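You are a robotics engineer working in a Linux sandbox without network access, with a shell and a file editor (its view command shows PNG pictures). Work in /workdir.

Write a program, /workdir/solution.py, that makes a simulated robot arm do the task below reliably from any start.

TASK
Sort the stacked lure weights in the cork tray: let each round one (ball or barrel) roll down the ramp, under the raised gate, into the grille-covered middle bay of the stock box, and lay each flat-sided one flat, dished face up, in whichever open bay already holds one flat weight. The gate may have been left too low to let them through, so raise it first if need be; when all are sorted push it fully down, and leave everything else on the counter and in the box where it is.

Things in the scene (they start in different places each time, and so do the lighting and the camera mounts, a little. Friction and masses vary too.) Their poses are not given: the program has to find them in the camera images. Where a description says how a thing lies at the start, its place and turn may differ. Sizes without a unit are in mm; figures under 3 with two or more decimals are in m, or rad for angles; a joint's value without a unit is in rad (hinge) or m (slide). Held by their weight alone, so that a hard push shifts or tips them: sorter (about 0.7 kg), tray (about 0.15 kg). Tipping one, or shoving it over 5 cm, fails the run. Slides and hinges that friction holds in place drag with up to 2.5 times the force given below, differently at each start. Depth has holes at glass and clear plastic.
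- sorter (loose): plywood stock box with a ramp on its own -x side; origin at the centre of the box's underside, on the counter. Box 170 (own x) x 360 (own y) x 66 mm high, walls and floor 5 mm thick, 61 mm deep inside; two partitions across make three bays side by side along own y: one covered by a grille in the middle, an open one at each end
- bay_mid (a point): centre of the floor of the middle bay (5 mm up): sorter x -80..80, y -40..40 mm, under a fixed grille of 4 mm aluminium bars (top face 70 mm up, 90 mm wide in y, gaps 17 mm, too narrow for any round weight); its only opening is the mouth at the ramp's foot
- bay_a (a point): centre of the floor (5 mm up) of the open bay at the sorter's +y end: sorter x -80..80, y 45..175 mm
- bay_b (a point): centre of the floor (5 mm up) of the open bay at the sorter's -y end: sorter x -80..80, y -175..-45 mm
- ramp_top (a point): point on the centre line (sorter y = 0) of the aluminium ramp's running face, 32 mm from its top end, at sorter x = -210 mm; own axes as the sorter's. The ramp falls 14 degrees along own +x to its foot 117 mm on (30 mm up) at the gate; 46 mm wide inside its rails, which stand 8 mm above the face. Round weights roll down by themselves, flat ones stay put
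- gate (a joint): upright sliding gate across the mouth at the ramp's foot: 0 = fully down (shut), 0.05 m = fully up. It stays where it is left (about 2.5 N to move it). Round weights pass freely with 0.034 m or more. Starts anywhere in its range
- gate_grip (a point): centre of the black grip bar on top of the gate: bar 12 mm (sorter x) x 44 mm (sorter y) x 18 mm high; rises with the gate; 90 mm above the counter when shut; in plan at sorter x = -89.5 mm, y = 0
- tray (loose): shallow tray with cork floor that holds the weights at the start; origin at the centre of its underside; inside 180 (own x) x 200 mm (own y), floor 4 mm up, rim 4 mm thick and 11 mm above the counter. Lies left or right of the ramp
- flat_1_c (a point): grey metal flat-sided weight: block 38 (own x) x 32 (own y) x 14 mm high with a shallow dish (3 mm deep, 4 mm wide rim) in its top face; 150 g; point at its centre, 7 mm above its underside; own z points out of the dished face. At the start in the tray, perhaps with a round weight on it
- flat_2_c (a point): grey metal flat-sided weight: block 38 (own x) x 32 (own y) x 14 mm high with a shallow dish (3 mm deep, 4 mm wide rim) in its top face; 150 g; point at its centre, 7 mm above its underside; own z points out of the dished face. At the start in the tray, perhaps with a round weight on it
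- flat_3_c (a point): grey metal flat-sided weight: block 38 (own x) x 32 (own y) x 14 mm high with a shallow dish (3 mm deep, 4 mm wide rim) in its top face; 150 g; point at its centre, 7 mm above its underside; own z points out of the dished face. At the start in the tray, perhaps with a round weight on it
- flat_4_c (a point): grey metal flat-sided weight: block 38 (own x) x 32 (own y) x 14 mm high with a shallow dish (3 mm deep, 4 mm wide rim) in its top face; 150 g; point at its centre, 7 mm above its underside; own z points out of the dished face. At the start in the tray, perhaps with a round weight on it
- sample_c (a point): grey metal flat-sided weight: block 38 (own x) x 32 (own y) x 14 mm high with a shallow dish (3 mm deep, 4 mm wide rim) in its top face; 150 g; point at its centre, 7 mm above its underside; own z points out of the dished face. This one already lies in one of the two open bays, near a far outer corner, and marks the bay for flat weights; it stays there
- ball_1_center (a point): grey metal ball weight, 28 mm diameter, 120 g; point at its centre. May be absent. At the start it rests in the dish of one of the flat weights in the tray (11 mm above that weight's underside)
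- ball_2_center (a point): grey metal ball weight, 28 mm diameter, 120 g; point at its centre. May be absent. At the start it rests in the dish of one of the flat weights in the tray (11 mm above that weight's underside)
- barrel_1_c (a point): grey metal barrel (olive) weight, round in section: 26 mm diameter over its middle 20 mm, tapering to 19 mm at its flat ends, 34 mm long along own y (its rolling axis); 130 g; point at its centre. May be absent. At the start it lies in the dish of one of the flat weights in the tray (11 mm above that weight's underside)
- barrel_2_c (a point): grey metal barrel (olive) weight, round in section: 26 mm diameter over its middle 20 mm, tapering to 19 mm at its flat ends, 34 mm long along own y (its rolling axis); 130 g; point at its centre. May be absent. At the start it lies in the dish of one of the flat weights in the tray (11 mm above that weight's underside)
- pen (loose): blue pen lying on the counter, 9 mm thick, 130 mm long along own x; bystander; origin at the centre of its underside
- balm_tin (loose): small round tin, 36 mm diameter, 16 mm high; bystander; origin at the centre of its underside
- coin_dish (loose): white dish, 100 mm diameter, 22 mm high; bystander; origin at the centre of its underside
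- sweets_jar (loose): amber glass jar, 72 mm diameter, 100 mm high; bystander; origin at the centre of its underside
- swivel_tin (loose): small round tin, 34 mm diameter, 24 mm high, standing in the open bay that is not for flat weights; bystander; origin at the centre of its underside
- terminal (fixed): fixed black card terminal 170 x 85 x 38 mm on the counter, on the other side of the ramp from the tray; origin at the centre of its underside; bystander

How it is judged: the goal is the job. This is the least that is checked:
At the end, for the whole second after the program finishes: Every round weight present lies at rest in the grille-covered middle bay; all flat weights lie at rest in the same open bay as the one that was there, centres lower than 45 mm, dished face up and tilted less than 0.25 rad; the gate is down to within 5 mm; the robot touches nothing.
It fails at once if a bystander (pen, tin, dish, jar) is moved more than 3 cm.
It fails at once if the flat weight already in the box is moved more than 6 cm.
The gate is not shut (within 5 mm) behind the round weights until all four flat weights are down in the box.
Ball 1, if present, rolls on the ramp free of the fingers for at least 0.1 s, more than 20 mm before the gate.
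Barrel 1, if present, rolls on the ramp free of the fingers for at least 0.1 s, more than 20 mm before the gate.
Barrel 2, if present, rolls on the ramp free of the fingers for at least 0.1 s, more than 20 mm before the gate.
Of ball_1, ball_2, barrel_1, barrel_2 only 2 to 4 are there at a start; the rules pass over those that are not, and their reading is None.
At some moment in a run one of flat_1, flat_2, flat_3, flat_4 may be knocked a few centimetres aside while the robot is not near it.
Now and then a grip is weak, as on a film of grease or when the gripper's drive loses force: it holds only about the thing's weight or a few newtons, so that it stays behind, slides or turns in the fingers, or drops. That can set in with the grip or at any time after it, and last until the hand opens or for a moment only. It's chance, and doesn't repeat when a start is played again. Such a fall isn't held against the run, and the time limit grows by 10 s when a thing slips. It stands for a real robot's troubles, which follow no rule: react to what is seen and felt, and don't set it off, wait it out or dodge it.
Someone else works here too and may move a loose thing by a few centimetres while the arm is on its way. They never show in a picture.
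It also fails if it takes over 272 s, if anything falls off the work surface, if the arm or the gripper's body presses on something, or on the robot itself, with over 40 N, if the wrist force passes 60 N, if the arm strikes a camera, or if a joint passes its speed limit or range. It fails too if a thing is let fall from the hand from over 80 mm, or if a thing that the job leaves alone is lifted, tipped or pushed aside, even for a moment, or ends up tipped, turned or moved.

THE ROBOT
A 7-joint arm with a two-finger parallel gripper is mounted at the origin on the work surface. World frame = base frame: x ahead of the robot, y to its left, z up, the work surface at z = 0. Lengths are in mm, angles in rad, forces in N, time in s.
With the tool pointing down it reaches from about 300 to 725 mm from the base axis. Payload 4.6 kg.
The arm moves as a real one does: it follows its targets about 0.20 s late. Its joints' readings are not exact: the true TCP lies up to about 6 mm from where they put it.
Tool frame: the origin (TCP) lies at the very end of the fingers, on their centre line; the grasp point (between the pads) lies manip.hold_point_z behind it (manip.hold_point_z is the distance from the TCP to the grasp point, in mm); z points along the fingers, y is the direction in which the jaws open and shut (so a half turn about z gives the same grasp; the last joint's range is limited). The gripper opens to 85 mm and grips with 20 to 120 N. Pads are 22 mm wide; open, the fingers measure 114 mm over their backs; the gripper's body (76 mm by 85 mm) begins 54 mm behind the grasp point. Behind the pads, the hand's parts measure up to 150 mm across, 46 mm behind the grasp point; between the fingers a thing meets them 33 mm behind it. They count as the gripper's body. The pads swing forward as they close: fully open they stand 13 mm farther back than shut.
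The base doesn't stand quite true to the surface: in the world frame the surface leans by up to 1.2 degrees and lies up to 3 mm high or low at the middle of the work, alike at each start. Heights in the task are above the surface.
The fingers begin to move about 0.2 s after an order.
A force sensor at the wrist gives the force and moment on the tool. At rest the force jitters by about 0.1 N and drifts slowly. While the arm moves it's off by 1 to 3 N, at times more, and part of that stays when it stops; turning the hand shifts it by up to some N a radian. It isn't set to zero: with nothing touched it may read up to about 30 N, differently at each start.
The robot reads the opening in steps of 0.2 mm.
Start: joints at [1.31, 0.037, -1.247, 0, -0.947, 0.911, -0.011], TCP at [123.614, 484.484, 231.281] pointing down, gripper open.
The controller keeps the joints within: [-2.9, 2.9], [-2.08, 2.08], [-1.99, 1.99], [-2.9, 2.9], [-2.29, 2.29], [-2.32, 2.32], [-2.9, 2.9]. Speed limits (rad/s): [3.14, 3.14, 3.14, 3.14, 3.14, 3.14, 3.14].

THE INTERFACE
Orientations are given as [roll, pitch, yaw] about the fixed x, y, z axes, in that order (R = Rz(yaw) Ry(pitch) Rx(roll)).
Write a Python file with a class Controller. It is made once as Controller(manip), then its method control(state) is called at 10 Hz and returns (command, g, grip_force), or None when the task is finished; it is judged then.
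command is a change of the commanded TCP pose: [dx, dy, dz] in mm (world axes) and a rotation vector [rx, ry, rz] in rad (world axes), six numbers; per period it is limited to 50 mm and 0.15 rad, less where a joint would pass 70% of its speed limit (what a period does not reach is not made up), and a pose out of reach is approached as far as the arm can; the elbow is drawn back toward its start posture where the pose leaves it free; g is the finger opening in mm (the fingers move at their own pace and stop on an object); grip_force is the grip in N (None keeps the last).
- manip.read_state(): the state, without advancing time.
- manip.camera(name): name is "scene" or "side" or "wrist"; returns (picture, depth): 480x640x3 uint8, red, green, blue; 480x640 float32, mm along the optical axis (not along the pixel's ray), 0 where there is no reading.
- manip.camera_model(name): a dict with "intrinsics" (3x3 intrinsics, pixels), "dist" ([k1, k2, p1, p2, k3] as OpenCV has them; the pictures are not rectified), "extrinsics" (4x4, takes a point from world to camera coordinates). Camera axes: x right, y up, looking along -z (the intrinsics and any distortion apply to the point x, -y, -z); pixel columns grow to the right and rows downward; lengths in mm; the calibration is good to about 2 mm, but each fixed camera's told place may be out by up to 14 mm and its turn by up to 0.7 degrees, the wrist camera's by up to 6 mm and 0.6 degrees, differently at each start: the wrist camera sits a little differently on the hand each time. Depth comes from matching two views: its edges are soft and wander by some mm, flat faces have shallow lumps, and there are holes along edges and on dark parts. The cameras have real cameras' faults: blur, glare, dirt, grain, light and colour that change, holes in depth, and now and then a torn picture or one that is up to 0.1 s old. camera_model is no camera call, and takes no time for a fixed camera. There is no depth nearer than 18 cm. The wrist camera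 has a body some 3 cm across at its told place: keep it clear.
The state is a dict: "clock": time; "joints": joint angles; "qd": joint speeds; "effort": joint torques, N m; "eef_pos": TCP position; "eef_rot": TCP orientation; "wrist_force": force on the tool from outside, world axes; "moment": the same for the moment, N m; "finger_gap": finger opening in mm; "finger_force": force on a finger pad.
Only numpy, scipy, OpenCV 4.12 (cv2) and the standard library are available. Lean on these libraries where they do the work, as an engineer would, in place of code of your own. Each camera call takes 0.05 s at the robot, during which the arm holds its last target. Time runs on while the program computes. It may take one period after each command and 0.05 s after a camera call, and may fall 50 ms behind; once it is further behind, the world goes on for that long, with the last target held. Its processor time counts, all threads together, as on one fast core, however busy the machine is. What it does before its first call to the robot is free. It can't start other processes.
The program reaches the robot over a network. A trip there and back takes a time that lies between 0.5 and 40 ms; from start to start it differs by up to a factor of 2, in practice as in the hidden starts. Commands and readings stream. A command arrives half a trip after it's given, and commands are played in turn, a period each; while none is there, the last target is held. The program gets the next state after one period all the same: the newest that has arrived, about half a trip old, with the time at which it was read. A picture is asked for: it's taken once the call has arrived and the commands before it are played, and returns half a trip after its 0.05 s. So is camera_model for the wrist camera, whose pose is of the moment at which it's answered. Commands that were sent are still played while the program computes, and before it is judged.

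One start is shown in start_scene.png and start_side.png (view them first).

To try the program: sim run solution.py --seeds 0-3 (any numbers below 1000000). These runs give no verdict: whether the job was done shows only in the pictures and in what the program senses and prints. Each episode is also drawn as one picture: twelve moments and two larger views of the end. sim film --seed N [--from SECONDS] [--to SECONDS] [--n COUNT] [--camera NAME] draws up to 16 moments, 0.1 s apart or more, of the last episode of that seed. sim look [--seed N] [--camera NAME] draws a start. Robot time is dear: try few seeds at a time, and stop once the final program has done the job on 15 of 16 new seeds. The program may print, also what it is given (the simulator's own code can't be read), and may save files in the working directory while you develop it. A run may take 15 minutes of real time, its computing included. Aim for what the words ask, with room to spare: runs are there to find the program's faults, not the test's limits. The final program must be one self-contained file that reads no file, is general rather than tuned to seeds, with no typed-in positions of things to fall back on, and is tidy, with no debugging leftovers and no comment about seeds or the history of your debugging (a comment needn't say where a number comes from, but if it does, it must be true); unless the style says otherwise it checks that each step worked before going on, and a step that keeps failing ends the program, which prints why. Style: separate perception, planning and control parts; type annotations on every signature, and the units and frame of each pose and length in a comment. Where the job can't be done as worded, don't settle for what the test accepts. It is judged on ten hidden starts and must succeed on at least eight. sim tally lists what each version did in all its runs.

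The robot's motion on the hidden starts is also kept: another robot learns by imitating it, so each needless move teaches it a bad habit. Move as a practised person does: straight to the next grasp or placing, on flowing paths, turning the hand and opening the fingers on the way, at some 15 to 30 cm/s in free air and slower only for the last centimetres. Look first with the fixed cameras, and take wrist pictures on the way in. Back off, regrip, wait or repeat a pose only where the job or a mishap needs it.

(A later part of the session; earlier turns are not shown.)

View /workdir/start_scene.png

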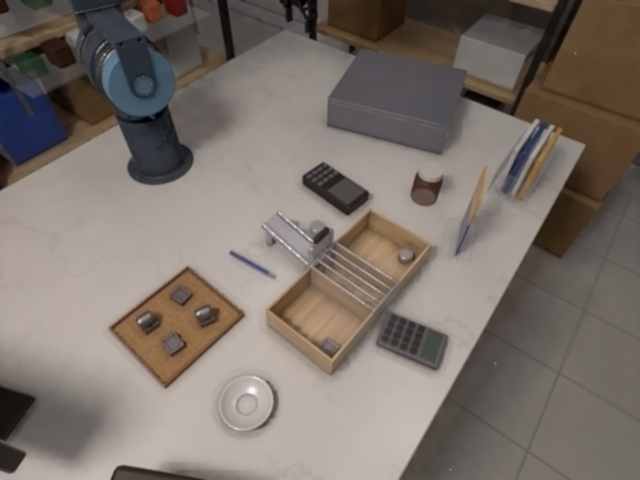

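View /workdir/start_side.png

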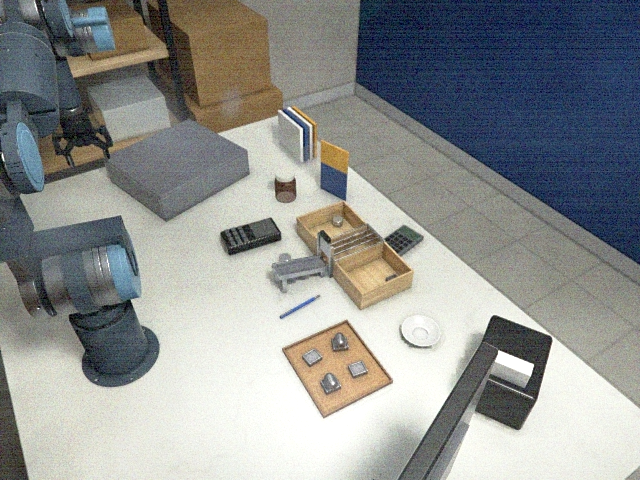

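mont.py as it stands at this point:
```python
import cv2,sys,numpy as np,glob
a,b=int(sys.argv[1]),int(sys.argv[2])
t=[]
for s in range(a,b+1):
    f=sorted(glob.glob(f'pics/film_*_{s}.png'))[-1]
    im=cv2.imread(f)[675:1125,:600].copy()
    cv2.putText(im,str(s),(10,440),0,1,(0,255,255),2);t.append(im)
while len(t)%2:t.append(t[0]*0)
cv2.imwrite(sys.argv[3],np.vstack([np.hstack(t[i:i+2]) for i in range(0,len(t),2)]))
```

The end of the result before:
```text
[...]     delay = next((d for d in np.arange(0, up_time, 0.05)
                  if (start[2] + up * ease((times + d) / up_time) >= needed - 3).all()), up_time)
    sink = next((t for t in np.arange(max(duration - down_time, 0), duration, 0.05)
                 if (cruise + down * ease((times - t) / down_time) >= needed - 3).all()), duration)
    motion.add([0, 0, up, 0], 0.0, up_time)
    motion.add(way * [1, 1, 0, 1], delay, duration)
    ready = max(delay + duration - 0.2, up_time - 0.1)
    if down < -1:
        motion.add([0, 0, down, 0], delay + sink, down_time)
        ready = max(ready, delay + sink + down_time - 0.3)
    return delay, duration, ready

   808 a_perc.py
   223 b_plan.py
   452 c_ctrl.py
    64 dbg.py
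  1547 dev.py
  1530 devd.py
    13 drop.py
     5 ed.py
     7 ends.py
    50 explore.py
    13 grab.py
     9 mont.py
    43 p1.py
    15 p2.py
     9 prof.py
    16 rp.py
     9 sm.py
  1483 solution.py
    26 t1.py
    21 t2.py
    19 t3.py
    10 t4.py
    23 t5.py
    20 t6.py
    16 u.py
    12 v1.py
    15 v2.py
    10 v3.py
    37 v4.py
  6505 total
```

```bash
cd /workdir; f=$(grep -l "film_54_10" /tmp/bash_jobs.*/*/stdout | head -3); for x in $f; do echo == $x; head -c 5000 $x; done
```

```bash
cd /workdir; sim run solution.py --seeds 108-115 | tee final2.txt; python3 mont.py 108 111 m1.png; python3 mont.py 112 115 m2.png
```

```text
seed 108: ran (53.75 s, 0.57 s of it while the program computed)
  peaks (forces smoothed over 0.04 s; joint_speed as a share of its limit): {'wrist_N': 21.77, 'joint_speed': 0.31}
  printed:
    A flat weight slipped from the fingers; looking for it.
    Gate shut. 2 of 2 round weights were let go on the ramp; 4 of 4 flat weights were counted in their bay.
seed 109: ran (71.95 s, 0.71 s of it while the program computed)
  peaks (forces smoothed over 0.04 s; joint_speed as a share of its limit): {'wrist_N': 21.68, 'joint_speed': 0.55}
  printed:
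    A ball weight slipped from the fingers; looking for it.
    Gate shut. 4 of 4 round weights were let go on the ramp; 4 of 4 flat weights were counted in their bay.
seed 110: ran (61.75 s, 0.59 s of it while the program computed)
  peaks (forces smoothed over 0.04 s; joint_speed as a share of its limit): {'wrist_N': 24.25, 'joint_speed': 0.52}; upsets: ['flat_3 knocked at 49.5 s']
  printed:
    Gate shut. 4 of 4 round weights were let go on the ramp; 4 of 4 flat weights were counted in their bay.
seed 111: ran (60.64 s, 0.53 s of it while the program computed)
  peaks (forces smoothed over 0.04 s; joint_speed as a share of its limit): {'wrist_N': 21.87, 'joint_speed': 0.6}; upsets: ['flat_1 knocked at 12.4 s']
  printed:
    Gate shut. 4 of 4 round weights were let go on the ramp; 4 of 4 flat weights were counted in their bay.
seed 112: ran (55.39 s, 0.52 s of it while the program computed)
  peaks (forces smoothed over 0.04 s; joint_speed as a share of its limit): {'wrist_N': 20.75, 'joint_speed': 0.52}; upsets: ['flat_1 knocked at 54.1 s']
  printed:
    Gate shut. 3 of 3 round weights were let go on the ramp; 4 of 4 flat weights were counted in their bay.
seed 113: ran (65.8 s, 0.79 s of it while the program computed)
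  peaks (forces smoothed over 0.04 s; joint_speed as a share of its limit): {'wrist_N': 42.47, 'joint_speed': 0.35}
  printed:
    A flat weight slipped from the fingers; looking for it.
    Gate shut. 4 of 4 round weights were let go on the ramp; 4 of 4 flat weights were counted in their bay.
seed 114: ran (73.13 s, 0.82 s of it while the program computed)
  peaks (forces smoothed over 0.04 s; joint_speed as a share of its limit): {'wrist_N': 22.8, 'joint_speed': 0.56}; upsets: ['flat_1 knocked at 8.6 s']
  printed:
    Gate shut. 4 of 4 round weights were let go on the ramp; 4 of 4 flat weights were counted in their bay.
seed 115: ran (62.31 s, 0.91 s of it while the program computed)
  peaks (forces smoothed over 0.04 s; joint_speed as a share of its limit): {'wrist_N': 20.47, 'joint_speed': 0.54}; upsets: ['flat_1 knocked at 33.0 s']
  printed:
    A barrel weight slipped from the fingers; looking for it.
    Gate shut. 3 of 3 round weights were let go on the ramp; 4 of 4 flat weights were counted in their bay.
seed 108 drawn, picture: /workdir/pics/film_62_108.png
seed 109 drawn, picture: /workdir/pics/film_62_109.png
seed 110 drawn, picture: /workdir/pics/film_62_110.png
seed 111 drawn, picture: /workdir/pics/film_62_111.png
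seed 112 drawn, picture: /workdir/pics/film_62_112.png
seed 113 drawn, picture: /workdir/pics/film_62_113.png
seed 114 drawn, picture: /workdir/pics/film_62_114.png
seed 115 drawn, picture: /workdir/pics/film_62_115.png
8 run
```

View /workdir/m1.png

View /workdir/m2.png

```bash
cd /workdir; sim tally | tail -3; cat c_ctrl.py
```

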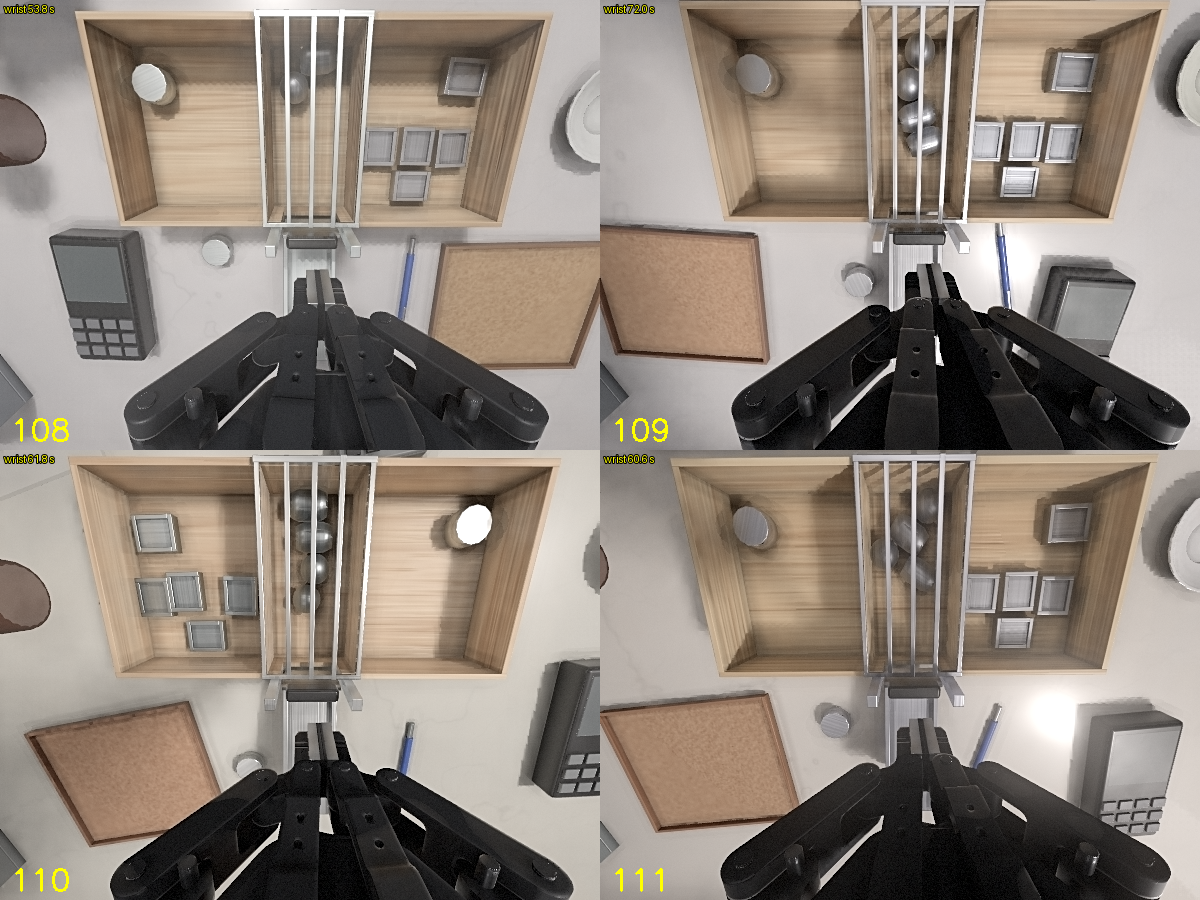

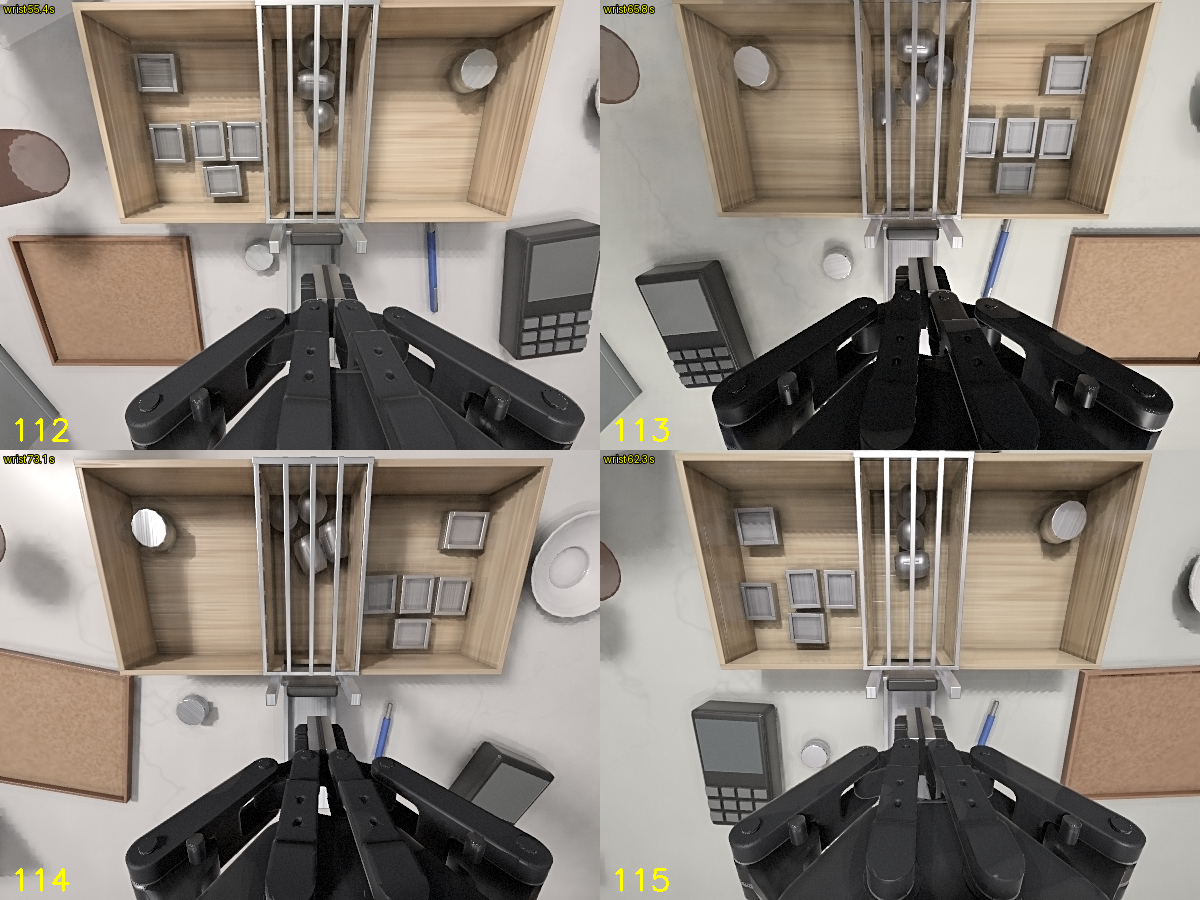

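```text
version 12, devd.py: 1 runs, on seeds 9; peak wrist force 22 N, highest fall 96 mm, largest shift of a thing to be left alone 1 mm
version 13, dev.py: 4 runs, on seeds 14-17; peak wrist force 25 N, highest fall 49 mm, largest shift of a thing to be left alone 2 mm
version 14, solution.py as it stands: 16 runs, on seeds 100-115; peak wrist force 42 N, highest fall 53 mm, largest shift of a thing to be left alone 6 mm

# ======================================================================================
# Control
# ======================================================================================

Steps = Generator[None, None, Any]      # a routine that yields once per period
GRIP = 20.0                             # N; light, so that a weight that meets the floor early can slide
GATE_GRIP = 70.0                        # N; firm, so that the gate's drag cannot tilt the box
TRIES = 4                               # of any one step


class Dropped(Exception):
    """The fingers have closed on nothing while carrying."""


class Controller:
    """Runs the job as one routine that is resumed each period."""

    def __init__(self, manip: Any) -> None:
        self.manip = manip
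        self.routine = self.job()
        self.state: dict[str, Any] = {}
        self.past: deque[dict[str, Any]] = deque(maxlen=6)      # the latest states
        self.motion: Motion | None = None
        self.gap, self.grip = 85.0, GRIP        # finger orders, mm and N
        self.load: Load | None = None
        self.cameras: dict[str, Camera] = {}
        self.mount = np.eye(4)                  # wrist camera in the tool frame, mm
        self.scene: Scene | None = None
        self.rolled = self.laid = 0             # weights let go on the ramp and in the bay
        self.ramp_used = False                  # since it was last seen to be clear
        self.sorter_misses = 0                  # wrist views in a row that did not show it

    def control(self, state: dict[str, Any]) -> tuple[list[float], float, float] | None:
        """One period: the change of TCP pose (mm, rad, world axes), finger opening (mm) and grip (N)."""
        self.state = state
        self.past.append(state)
        if self.motion is None:
            self.motion = Motion(np.r_[state["eef_pos"], state["eef_rot"][2]])
        try:
            next(self.routine)
        except StopIteration:
            return None
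        except Failure as reason:
            print(f"Stopped: {reason}.")
            return None
        dx, dy, dz, dyaw = self.motion.step().tolist()
        return [dx, dy, dz, 0.0, 0.0, dyaw], self.gap, self.grip

    # ---- pictures ----

    def fixed_view(self, name: str) -> View:
        """A view from a fixed camera."""
        model = self.manip.camera_model(name)
        if name not in self.cameras:
            self.cameras[name] = Camera(model)
        return View(self.cameras[name], np.linalg.inv(model["extrinsics"]), *self.manip.camera(name), FIXED_ERROR)

    def fixed_views(self) -> list[View]:
        """A view from each fixed camera, the sharper one first."""
        return [self.fixed_view("scene"), self.fixed_view("side")]

    def calibrate(self) -> None:
        """Find how the wrist camera sits on the hand, which is still and open."""
        model = self.manip.camera_model("wrist")
        camera = self.cameras["wrist"] = Camera(model)
        tool = rigid(np.r_[self.state["eef_pos"], self.state["eef_rot"]])
        told = np.linalg.inv(tool) @ np.linalg.inv(model["extrinsics"])
        for _ in range(TRIES):
            rgb, depth = self.manip.camera("wrist")
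            mount = calibrate_mount(camera, told, rgb, self.state["finger_gap"])
            if mount is not None:
                self.mount = mount
                self.scene.level.add(View(camera, tool @ mount, rgb, depth, 1.0), 0.0)
                return
        raise Failure("the fingers were not recognised in the wrist picture")

    def wrist_view(self) -> View:
        """A wrist view, placed where the moving hand was when it was taken.

        That is 0.05 s before it comes back. A picture that is up to 0.1 s older gives itself away,
        while the hand rises or sinks, by showing the counter at the wrong height.
        """
        rgb, depth = self.manip.camera("wrist")
        self.past.append(self.manip.read_state())
        times, index = np.unique([s["clock"] for s in self.past], return_index=True)
        poses = np.array([np.r_[s["eef_pos"], s["eef_rot"]] for s in self.past])[index]
        track = CubicSpline(times, np.c_[poses[:, :3], np.unwrap(poses[:, 3:], axis=0)])
        moments = times[-1] - 0.05 - np.linspace(0, 0.11, 23)
        speed = track(moments[0], 1)
        error = float(0.5 + 0.05 * (np.linalg.norm(speed[:2]) + 100 * abs(speed[5])))
        view = View(self.cameras["wrist"], rigid(track(moments[0])) @ self.mount, rgb, depth, error)
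        level, spread = self.scene.level.at(view.pose[:2, 3])
        too_high = view.counter(view.pose[:2, 3]) - level
        if abs(speed[2]) > 15 and abs(too_high) > 0.8 + 1.5 * spread:
            moment = moments[np.abs(track(moments)[:, 2] - track(moments[0])[2] + too_high).argmin()]
            if moment < moments[0]:
                return View(self.cameras["wrist"], rigid(track(moment)) @ self.mount, rgb, depth, error)
        self.scene.level.add(view, float(speed[2]))
        return view

    def look_at_sorter(self, view: View) -> bool:
        """Follow the sorter in a wrist view; once it is lost there, find it with the fixed cameras."""
        if self.scene.see_sorter(view):
            self.sorter_misses = 0
            return True
        self.sorter_misses += view.error < SHARP
        if self.sorter_misses > 1:
            self.motion.halt()
            self.scene.sorter, self.scene.sorter_error = search_sorter(self.fixed_views()), FIXED_ERROR
            self.sorter_misses = 0
        return False

    def look_at_gate(self, view: View) -> bool:
        """Update the sorter and the gate's opening from a wrist view above the gate."""
        if not self.look_at_sorter(view):
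            return False
        opening = gate_opening(view, self.scene.sorter)
        if opening is not None and view.error < SHARP:
            self.scene.gate = opening
        return opening is not None

    # ---- moves ----

    def tick(self) -> Steps:
        """Let one period pass, minding the load."""
        yield
        if self.load is not None:
            squeeze = self.load.width - self.state["finger_gap"]
            if squeeze > 9:
                raise Dropped
            self.load.slid |= abs(squeeze) > 0.3 or self.state["finger_force"] < 0.7 * GRIP

    def until(self, time: float) -> Steps:
        """Go on until the commands have reached a time (s)."""
        while self.motion.time < time - PERIOD / 2:
            yield from self.tick()

    def finish(self, limit: float = np.inf) -> Steps:
        """Play out the strokes; returns False if cut short by an upward push of over `limit` N.

        A load that has slid in the fingers hangs lower, so it is not taken as far down.
        """
        rest = self.state["wrist_force"][2]
        while self.motion.strokes:
            if self.load is not None and self.load.slid and not self.load.sag:
                self.load.sag = 8.0 if self.load.kind == "flat" else 3.0
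                self.motion.add([0, 0, self.load.sag, 0], 0.0, 2 * PERIOD)
            yield from self.tick()
            if self.state["wrist_force"][2] - rest > limit:
                self.motion.halt()
                self.motion.add([0, 0, self.state["eef_pos"][2] + 1 - self.motion.pose[2], 0], 0.0, PERIOD)
                yield from self.tick()
                return False
        return True

    def hand_pose(self, goal: Goal) -> Array:
        """The hand pose (mm, rad, world frame) that puts the fingertips at the goal."""
        return np.r_[goal.xy, self.scene.level.at(goal.xy)[0] + goal.tip - tip_setback(goal.width), goal.yaw]

    def fly(self, xy: Array, h: float, yaw: float) -> tuple[float, float, float]:
        """Start an arc to a height (mm) over a map point; returns the times of `plan_flight`."""
        counter = self.scene.level.at(xy)[0]
        return plan_flight(self.motion, np.r_[xy, counter + h, yaw], self.scene.fixtures()[::2], counter)

    def sink(self, goal: Goal, delay: float) -> None:
        """Start the last descent to a goal in `delay` s."""
        depth = self.motion.goal()[2] - self.hand_pose(goal)[2]
        self.motion.add([0, 0, -depth, 0], delay, max(0.9, depth / SINK_SPEED))

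    def steer(self, goal: Goal) -> bool:
        """Bend the running descent to a corrected goal, easing off if need be; False if that is too far."""
        change = self.hand_pose(goal) - self.motion.goal()
        aside, turned = np.linalg.norm(change[:2]), abs(change[3])
        if aside > 20 or turned > 0.35 or abs(change[2]) > 15:
            return False
        if aside < 7 and turned < 0.2 and abs(change[2]) < 8:
            self.motion.add(change, 0.0, 0.4)
        else:
            self.motion.halt()
            self.motion.add((self.hand_pose(goal) - self.motion.pose) * [1, 1, 0, 1], 0.0, 0.4)
            self.sink(goal, 0.1)
        return True

    def approach(self, plan: Callable[[float], Goal | None], look: Callable[[View], bool], what: str) -> Steps:
        """Fly to a goal and start down to it in one sweep, steering by wrist pictures on the way in.

        `plan` gives the goal for a hand at a yaw, and `look` takes in a view and says if it showed
        the goal. Returns the goal while the descent still runs, or None if there no longer is one.
        """
        blind = 0
        for _ in range(2 * TRIES):
            goal = plan(self.motion.pose[3])
            if goal is None:
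                return None
            start = self.motion.time
            delay, duration, ready = self.fly(goal.xy, goal.hover + 25 * min(blind, 2), goal.yaw)
            yield from self.until(start + max(delay, 0.3))      # clear of walls before the fingers move
            if self.load is None:
                self.gap = goal.gap
            if duration > 1.0 and (goal.rough or self.scene.level.at(goal.xy)[1] > 1.5):
                yield from self.until(start + delay + duration - 0.35)
                look(self.wrist_view())
                goal = plan(self.motion.goal()[3])
                if goal is None or np.linalg.norm(goal.xy - self.motion.goal()[:2]) > 50 or not self.motion.strokes:
                    self.motion.halt()
                    continue
                change = (self.hand_pose(goal) - self.motion.goal()) * [1, 1, 0, 1]
                time = max(0.4, abs(change[3]) / TURN_SPEED)
                self.motion.add(change, 0.0, time)
                ready = max(ready, self.motion.time - start + time - 0.2)
            yield from self.until(start + ready)
            self.sink(goal, 0.0)
            yield from self.until(self.motion.time + 0.4)
            seen = look(self.wrist_view())
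            goal = plan(self.motion.goal()[3])
            seen = seen and goal is not None and (blind > 0 or not goal.rough)
            if seen and self.steer(goal):
                if self.load is None:
                    self.gap = goal.gap
                return goal
            blind += not seen
            self.motion.halt()
        raise Failure(f"the wrist camera could not make out {what}")

    def close(self, force: float) -> Steps:
        """Close the fingers with a force (N) until they stop; returns their opening (mm)."""
        self.gap, self.grip = 0.0, force
        gaps = []
        while len(gaps) < 25 and (len(gaps) < 3 or gaps[-2] - gaps[-1] > 0.5 or gaps[0] - gaps[-1] < 1):
            yield
            gaps.append(self.state["finger_gap"])
            if self.ramp_used:          # the arm has to wait here anyway
                self.ramp_used = False
                self.scene.see_ramp(self.fixed_view("scene"))
        if np.linalg.norm(self.state["eef_pos"] - self.motion.pose[:3]) > 5:    # an order was out of reach
            self.motion.pose[:3] = self.state["eef_pos"]
        return gaps[-1]

    def release(self, gap: float) -> Steps:
        """Open the fingers to `gap` mm, and go on as soon as they are letting go."""
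        held, self.load, self.gap = self.state["finger_gap"], None, gap
        for _ in range(20):
            yield
            if self.state["finger_gap"] > min(held + 1.5, gap - 1):
                return
        raise Failure("the fingers did not open")

    # ---- the job ----

    def raise_gate(self) -> Steps:
        """Pull the gate up by its bar if it is too low, and check that it stayed up."""
        scene = self.scene

        def plan(now: float) -> Goal | None:
            """Pads across the bar's thickness, between the posts."""
            if scene.gate >= GATE_ENOUGH:
                return None
            xy = scene.sorter.place((GATE_X, 0.0))
            yaw = nearest_yaw(scene.sorter.yaw + np.pi / 2, np.pi, now, xy)
            return Goal(xy, BAR_TOP + scene.gate - 15, yaw, GATE_VIEW, BAR_THICK, 34.0, scene.sorter_error > SHARP)

        for _ in range(TRIES):
            goal = yield from self.approach(plan, self.look_at_gate, "the gate")
            if goal is None:
                return
            if (yield from self.finish(12.0)) and abs((yield from self.close(GATE_GRIP)) - BAR_THICK) < 5:
                self.motion.add([0, 0, GATE_RAISED - scene.gate, 0], 0.0, 0.4 + (GATE_RAISED - scene.gate) / 90)
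                yield from self.finish()
                yield
            yield from self.release(goal.gap)
            self.motion.add([0, 0, scene.level.at(goal.xy)[0] + GATE_VIEW - self.motion.pose[2], 0], 0.0, 0.5)
            yield from self.until(self.motion.time + 0.6)
            self.look_at_gate(self.wrist_view())
        if scene.gate < GATE_ENOUGH:
            raise Failure("the gate would not stay up")

    def pick(self, near: Array) -> Steps:
        """Grasp the next loose weight, near a map point; returns it, or None if that did not work."""
        scene = self.scene
        weight, view, room, looks = scene.next_weight(near), None, np.inf, 0
        to_bay = scene.sorter.yaw + scene.side * (np.pi / 2 - SLOTS[min(self.laid, len(SLOTS) - 1)][2])

        def plan(now: float) -> Goal | None:
            """The grasp for the weight now nearest to where the chosen one was."""
            nonlocal weight, room
            weight = scene.next_weight(weight.xy) if weight else None
            if weight is None:
                return None
            others = [w.outline() for w in scene.loose + scene.in_bay if w is not weight]
            goal, room = plan_grasp(weight, np.vstack([scene.fixtures(), weight.around] + others), now, scene.sorter,
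                                    to_bay if weight.kind == "flat" else scene.sorter.yaw)
            return goal

        def look(new: View) -> bool:
            """Whether the weight to take next is in this view; one that two looks miss is given up."""
            nonlocal view, looks
            view = new
            if scene.sorter_error > SHARP:
                scene.see_sorter(view)
            found = scene.see_weights(view, weight.xy, 125.0)
            looks = looks + (view.error < SHARP) if weight in scene.loose and weight not in found else 0
            if looks > 1:
                scene.dismiss(weight)
                looks = 0
            return scene.next_weight(weight.xy) in found

        goal = yield from self.approach(plan, look, "the next weight")
        if goal is None:
            return None
        if room < 0.5:
            self.motion.halt()
            if all(scene.is_boxed_in(w) for w in scene.loose):
                raise Failure(f"a {weight.kind} weight lies where the fingers cannot get round it")
            scene.boxed_in.append(weight.xy)
            return None
        if not (yield from self.finish(12.0)):
            return None
        width = yield from self.close(GRIP)
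        if min(abs(width - 2 * half) for half in HALF[weight.kind]) > 3.5:
            yield from self.release(max(goal.gap, width + 6))
            return None
        bottom = weight.top - HEIGHT[weight.kind]
        self.load = Load(weight.kind, width, goal.tip - bottom, float((weight.xy - goal.xy) @ turn(goal.yaw)[:, 0]))
        scene.loose.remove(weight)
        if weight.is_stacked(scene.sorter):
            scene.loose.append(flat_under(view, weight))
        return weight

    def roll(self) -> Steps:
        """Let the round weight in the hand go on the ramp."""
        scene = self.scene

        def plan(now: float) -> Goal:
            """Just over the ramp near its top."""
            return plan_ramp(self.load, scene.sorter, now, scene.sorter_error > SHARP)

        goal = yield from self.approach(plan, self.look_at_sorter, "the ramp")
        yield from self.finish(10.0)
        yield from self.release(goal.gap)
        self.rolled += 1
        self.ramp_used = True

    def lay(self) -> Steps:
        """Lay the flat weight in the hand in its bay."""
        scene, load, spot = self.scene, self.load, None

        def plan(now: float) -> Goal:
            """The place for it, kept to once chosen."""
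            nonlocal spot
            fixed = np.vstack([scene.fixtures(), scene.bay_clutter])
            goal, spot = plan_bay(load, scene.sorter, scene.side, scene.in_bay, fixed, spot)
            return goal

        def look(view: View) -> bool:
            """Update the sorter and what lies in the bay."""
            seen = self.look_at_sorter(view)
            if seen and view.error < SHARP:
                scene.see_bay(view)
            return seen

        goal = yield from self.approach(plan, look, "the bay")
        yield from self.finish(10.0)
        yield from self.release(goal.gap)
        yaw = goal.yaw + (np.pi / 2 if load.width > 35 else 0)
        xy = goal.xy + turn(goal.yaw) @ [load.shift, 0]
        scene.in_bay.append(Weight("flat", xy, yaw, spot[3] + HEIGHT["flat"], 2.0))
        self.laid += 1

    def sort(self) -> Steps:
        """Carry off all the loose weights that are known of; one that slips is looked for and taken again."""
        scene, misses, slipped = self.scene, 0, None
        while scene.loose:
            if misses > TRIES:
                raise Failure("a weight could not be picked up and kept hold of")
            weight = yield from self.pick(scene.sorter.place((RELEASE_X, 0.0)) if slipped is None else slipped)
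            misses, slipped = misses + 1, None
            if weight is None:
                continue
            try:
                yield from self.roll() if weight.kind in ROUND else self.lay()
                misses = 0
            except Dropped:
                print(f"A {weight.kind} weight slipped from the fingers; looking for it.")
                self.motion.halt()
                self.load, self.gap = None, 42.0
                slipped = np.array(self.state["eef_pos"][:2])
                if np.linalg.norm(slipped - weight.xy) < 25:        # it most likely stayed behind
                    slipped, weight.error = weight.xy, SHARP
                    scene.loose = [w for w in scene.loose if np.linalg.norm(w.xy - slipped) > 15] + [weight]
                else:
                    scene.loose.append(Weight(weight.kind, slipped, self.motion.pose[3] + np.pi / 2, weight.top, 20.0))
            if self.laid >= FLAT_COUNT and misses == 0:
                scene.loose = [w for w in scene.loose if w.kind in ROUND]

    def shut_gate(self, recount: bool) -> Steps:
        """Check from above that all is sorted and, if so, press the gate down; returns whether it is shut.

        On a recount it is enough that all the flat weights were let go in the bay.
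        """
        scene, complete = self.scene, True

        def plan(now: float) -> Goal | None:
            """Shut fingertips on top of the bar, the camera over the box."""
            if scene.loose or not complete:
                return None
            return Goal(scene.sorter.place((GATE_X, 0.0)), BAR_TOP + scene.gate + 3, scene.sorter.yaw, 215.0, 0.0, 0.0)

        def look(view: View) -> bool:
            """Count the flat weights in their bay, the one that marked it included."""
            nonlocal complete
            seen = self.look_at_gate(view)
            if seen and view.error < SHARP:
                scene.see_bay(view)
                complete = scene.flats_in_bay() > FLAT_COUNT or recount and self.laid >= FLAT_COUNT
            return seen

        goal = yield from self.approach(plan, look, "the gate")
        if goal is None:
            return False
        shut = scene.level.at(goal.xy)[0] + BAR_TOP
        self.motion.add([0, 0, shut + 2.5 - self.motion.goal()[2], 0], 0.1, 1.2)
        rest = self.state["wrist_force"][2]
        if (yield from self.finish(20.0)):
            while self.state["wrist_force"][2] - rest < 11 and self.motion.pose[2] > shut - 3:
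                self.motion.add([0, 0, -0.35, 0], 0.0, PERIOD)
                yield
        self.motion.add([0, 0, 60, 0], 0.0, 0.6)
        yield from self.finish()
        yield
        self.look_at_gate(self.wrist_view())
        return scene.gate < 3

    def job(self) -> Steps:
        """The whole job."""
        scene = self.scene = Scene(self.fixed_views(), self.motion.pose[:2])
        self.calibrate()
        for attempt in range(TRIES):
            if scene.loose:
                yield from self.raise_gate()
                yield from self.sort()
            if self.rolled < scene.rounds or self.laid < FLAT_COUNT:
                scene.see_strays(self.fixed_views())
            if not scene.loose and (yield from self.shut_gate(attempt > 0)):
                print(f"Gate shut. {self.rolled} of {scene.rounds} round weights were let go on the ramp; "
                      f"{scene.flats_in_bay() - 1} of {FLAT_COUNT} flat weights were counted in their bay.")
                return
        if scene.flats_in_bay() > FLAT_COUNT and not scene.loose:
            raise Failure("the gate would not go down")
        if scene.overturned:
            raise Failure("a flat weight fell dish down and cannot be turned over, so the gate is left open")
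        raise Failure("not all weights were found lying as they should, so the gate is left open")
```

```bash
cd /workdir; sim film --seed 110 --from 44 --to 61.7 --n 16 --camera wrist; python3 -c "
import cv2
im=cv2.imread('pics/film_62_110.png')[675:1125,:600][40:230,100:300]
cv2.imwrite('z.png',cv2.resize(im,None,fx=5,fy=5,interpolation=cv2.INTER_CUBIC))"; sim film --seed 113 --from 30 --to 62 --n 16 --camera wrist
```

View /workdir/z.png

```text
picture: /workdir/pics/part_4_110.png
picture: /workdir/pics/part_5_113.png
```

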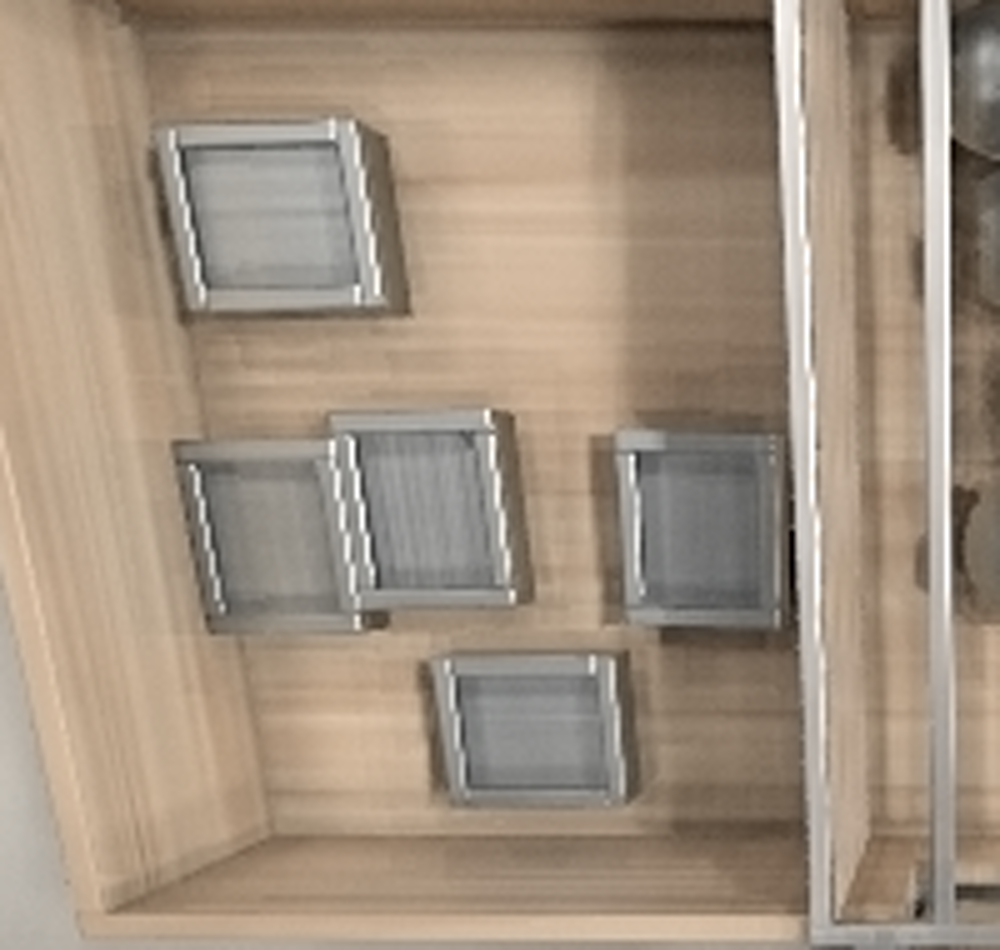

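View /workdir/pics/part_5_113.png

View /workdir/pics/film_62_113.png

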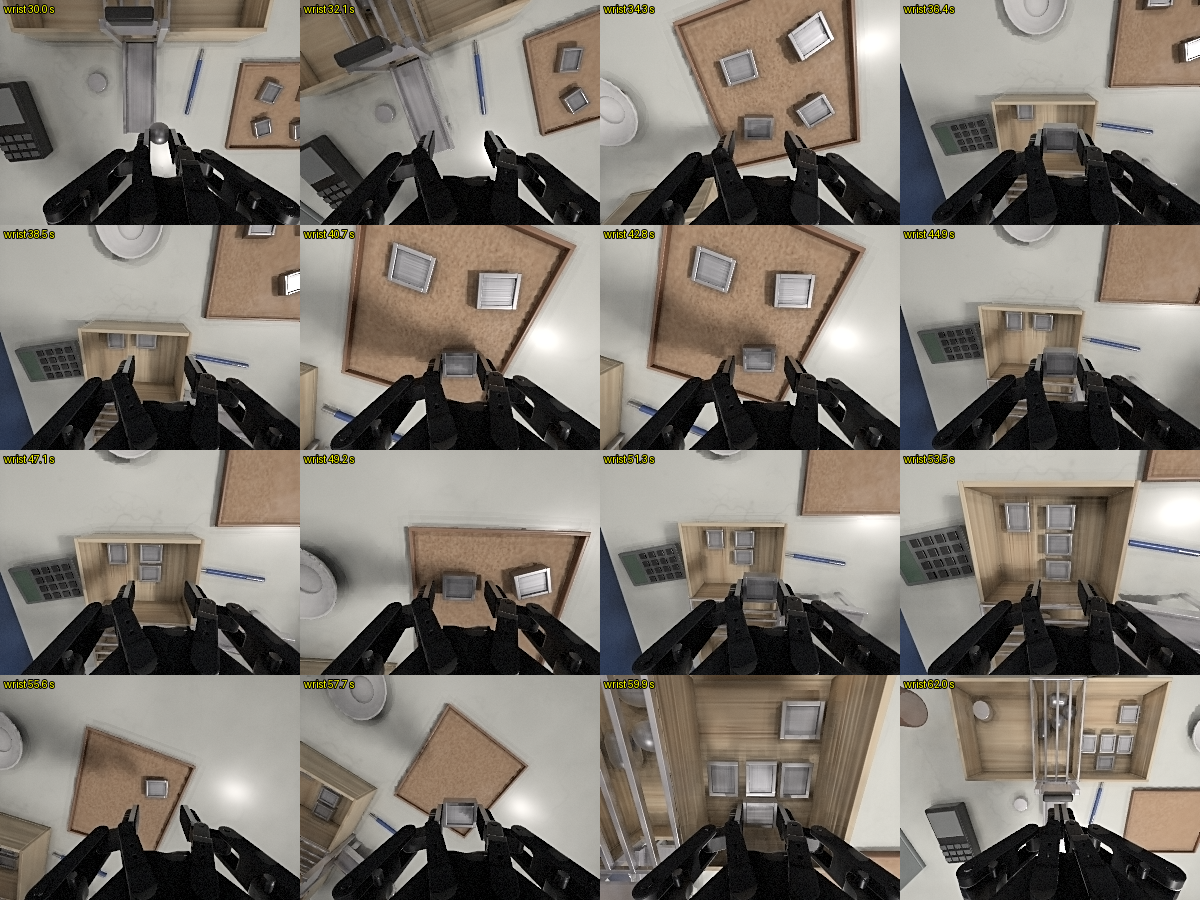

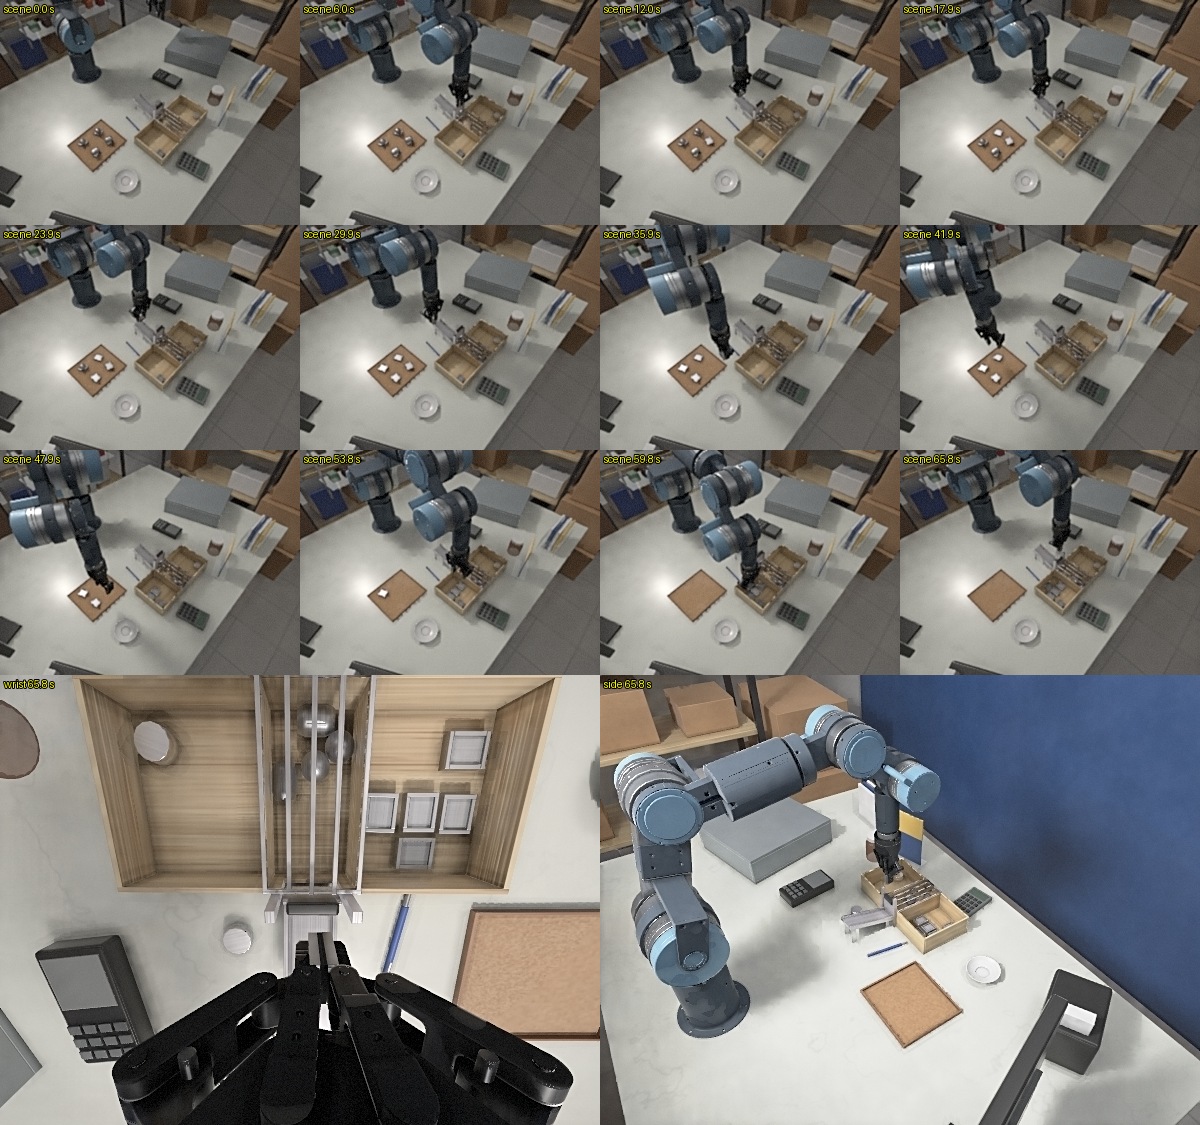

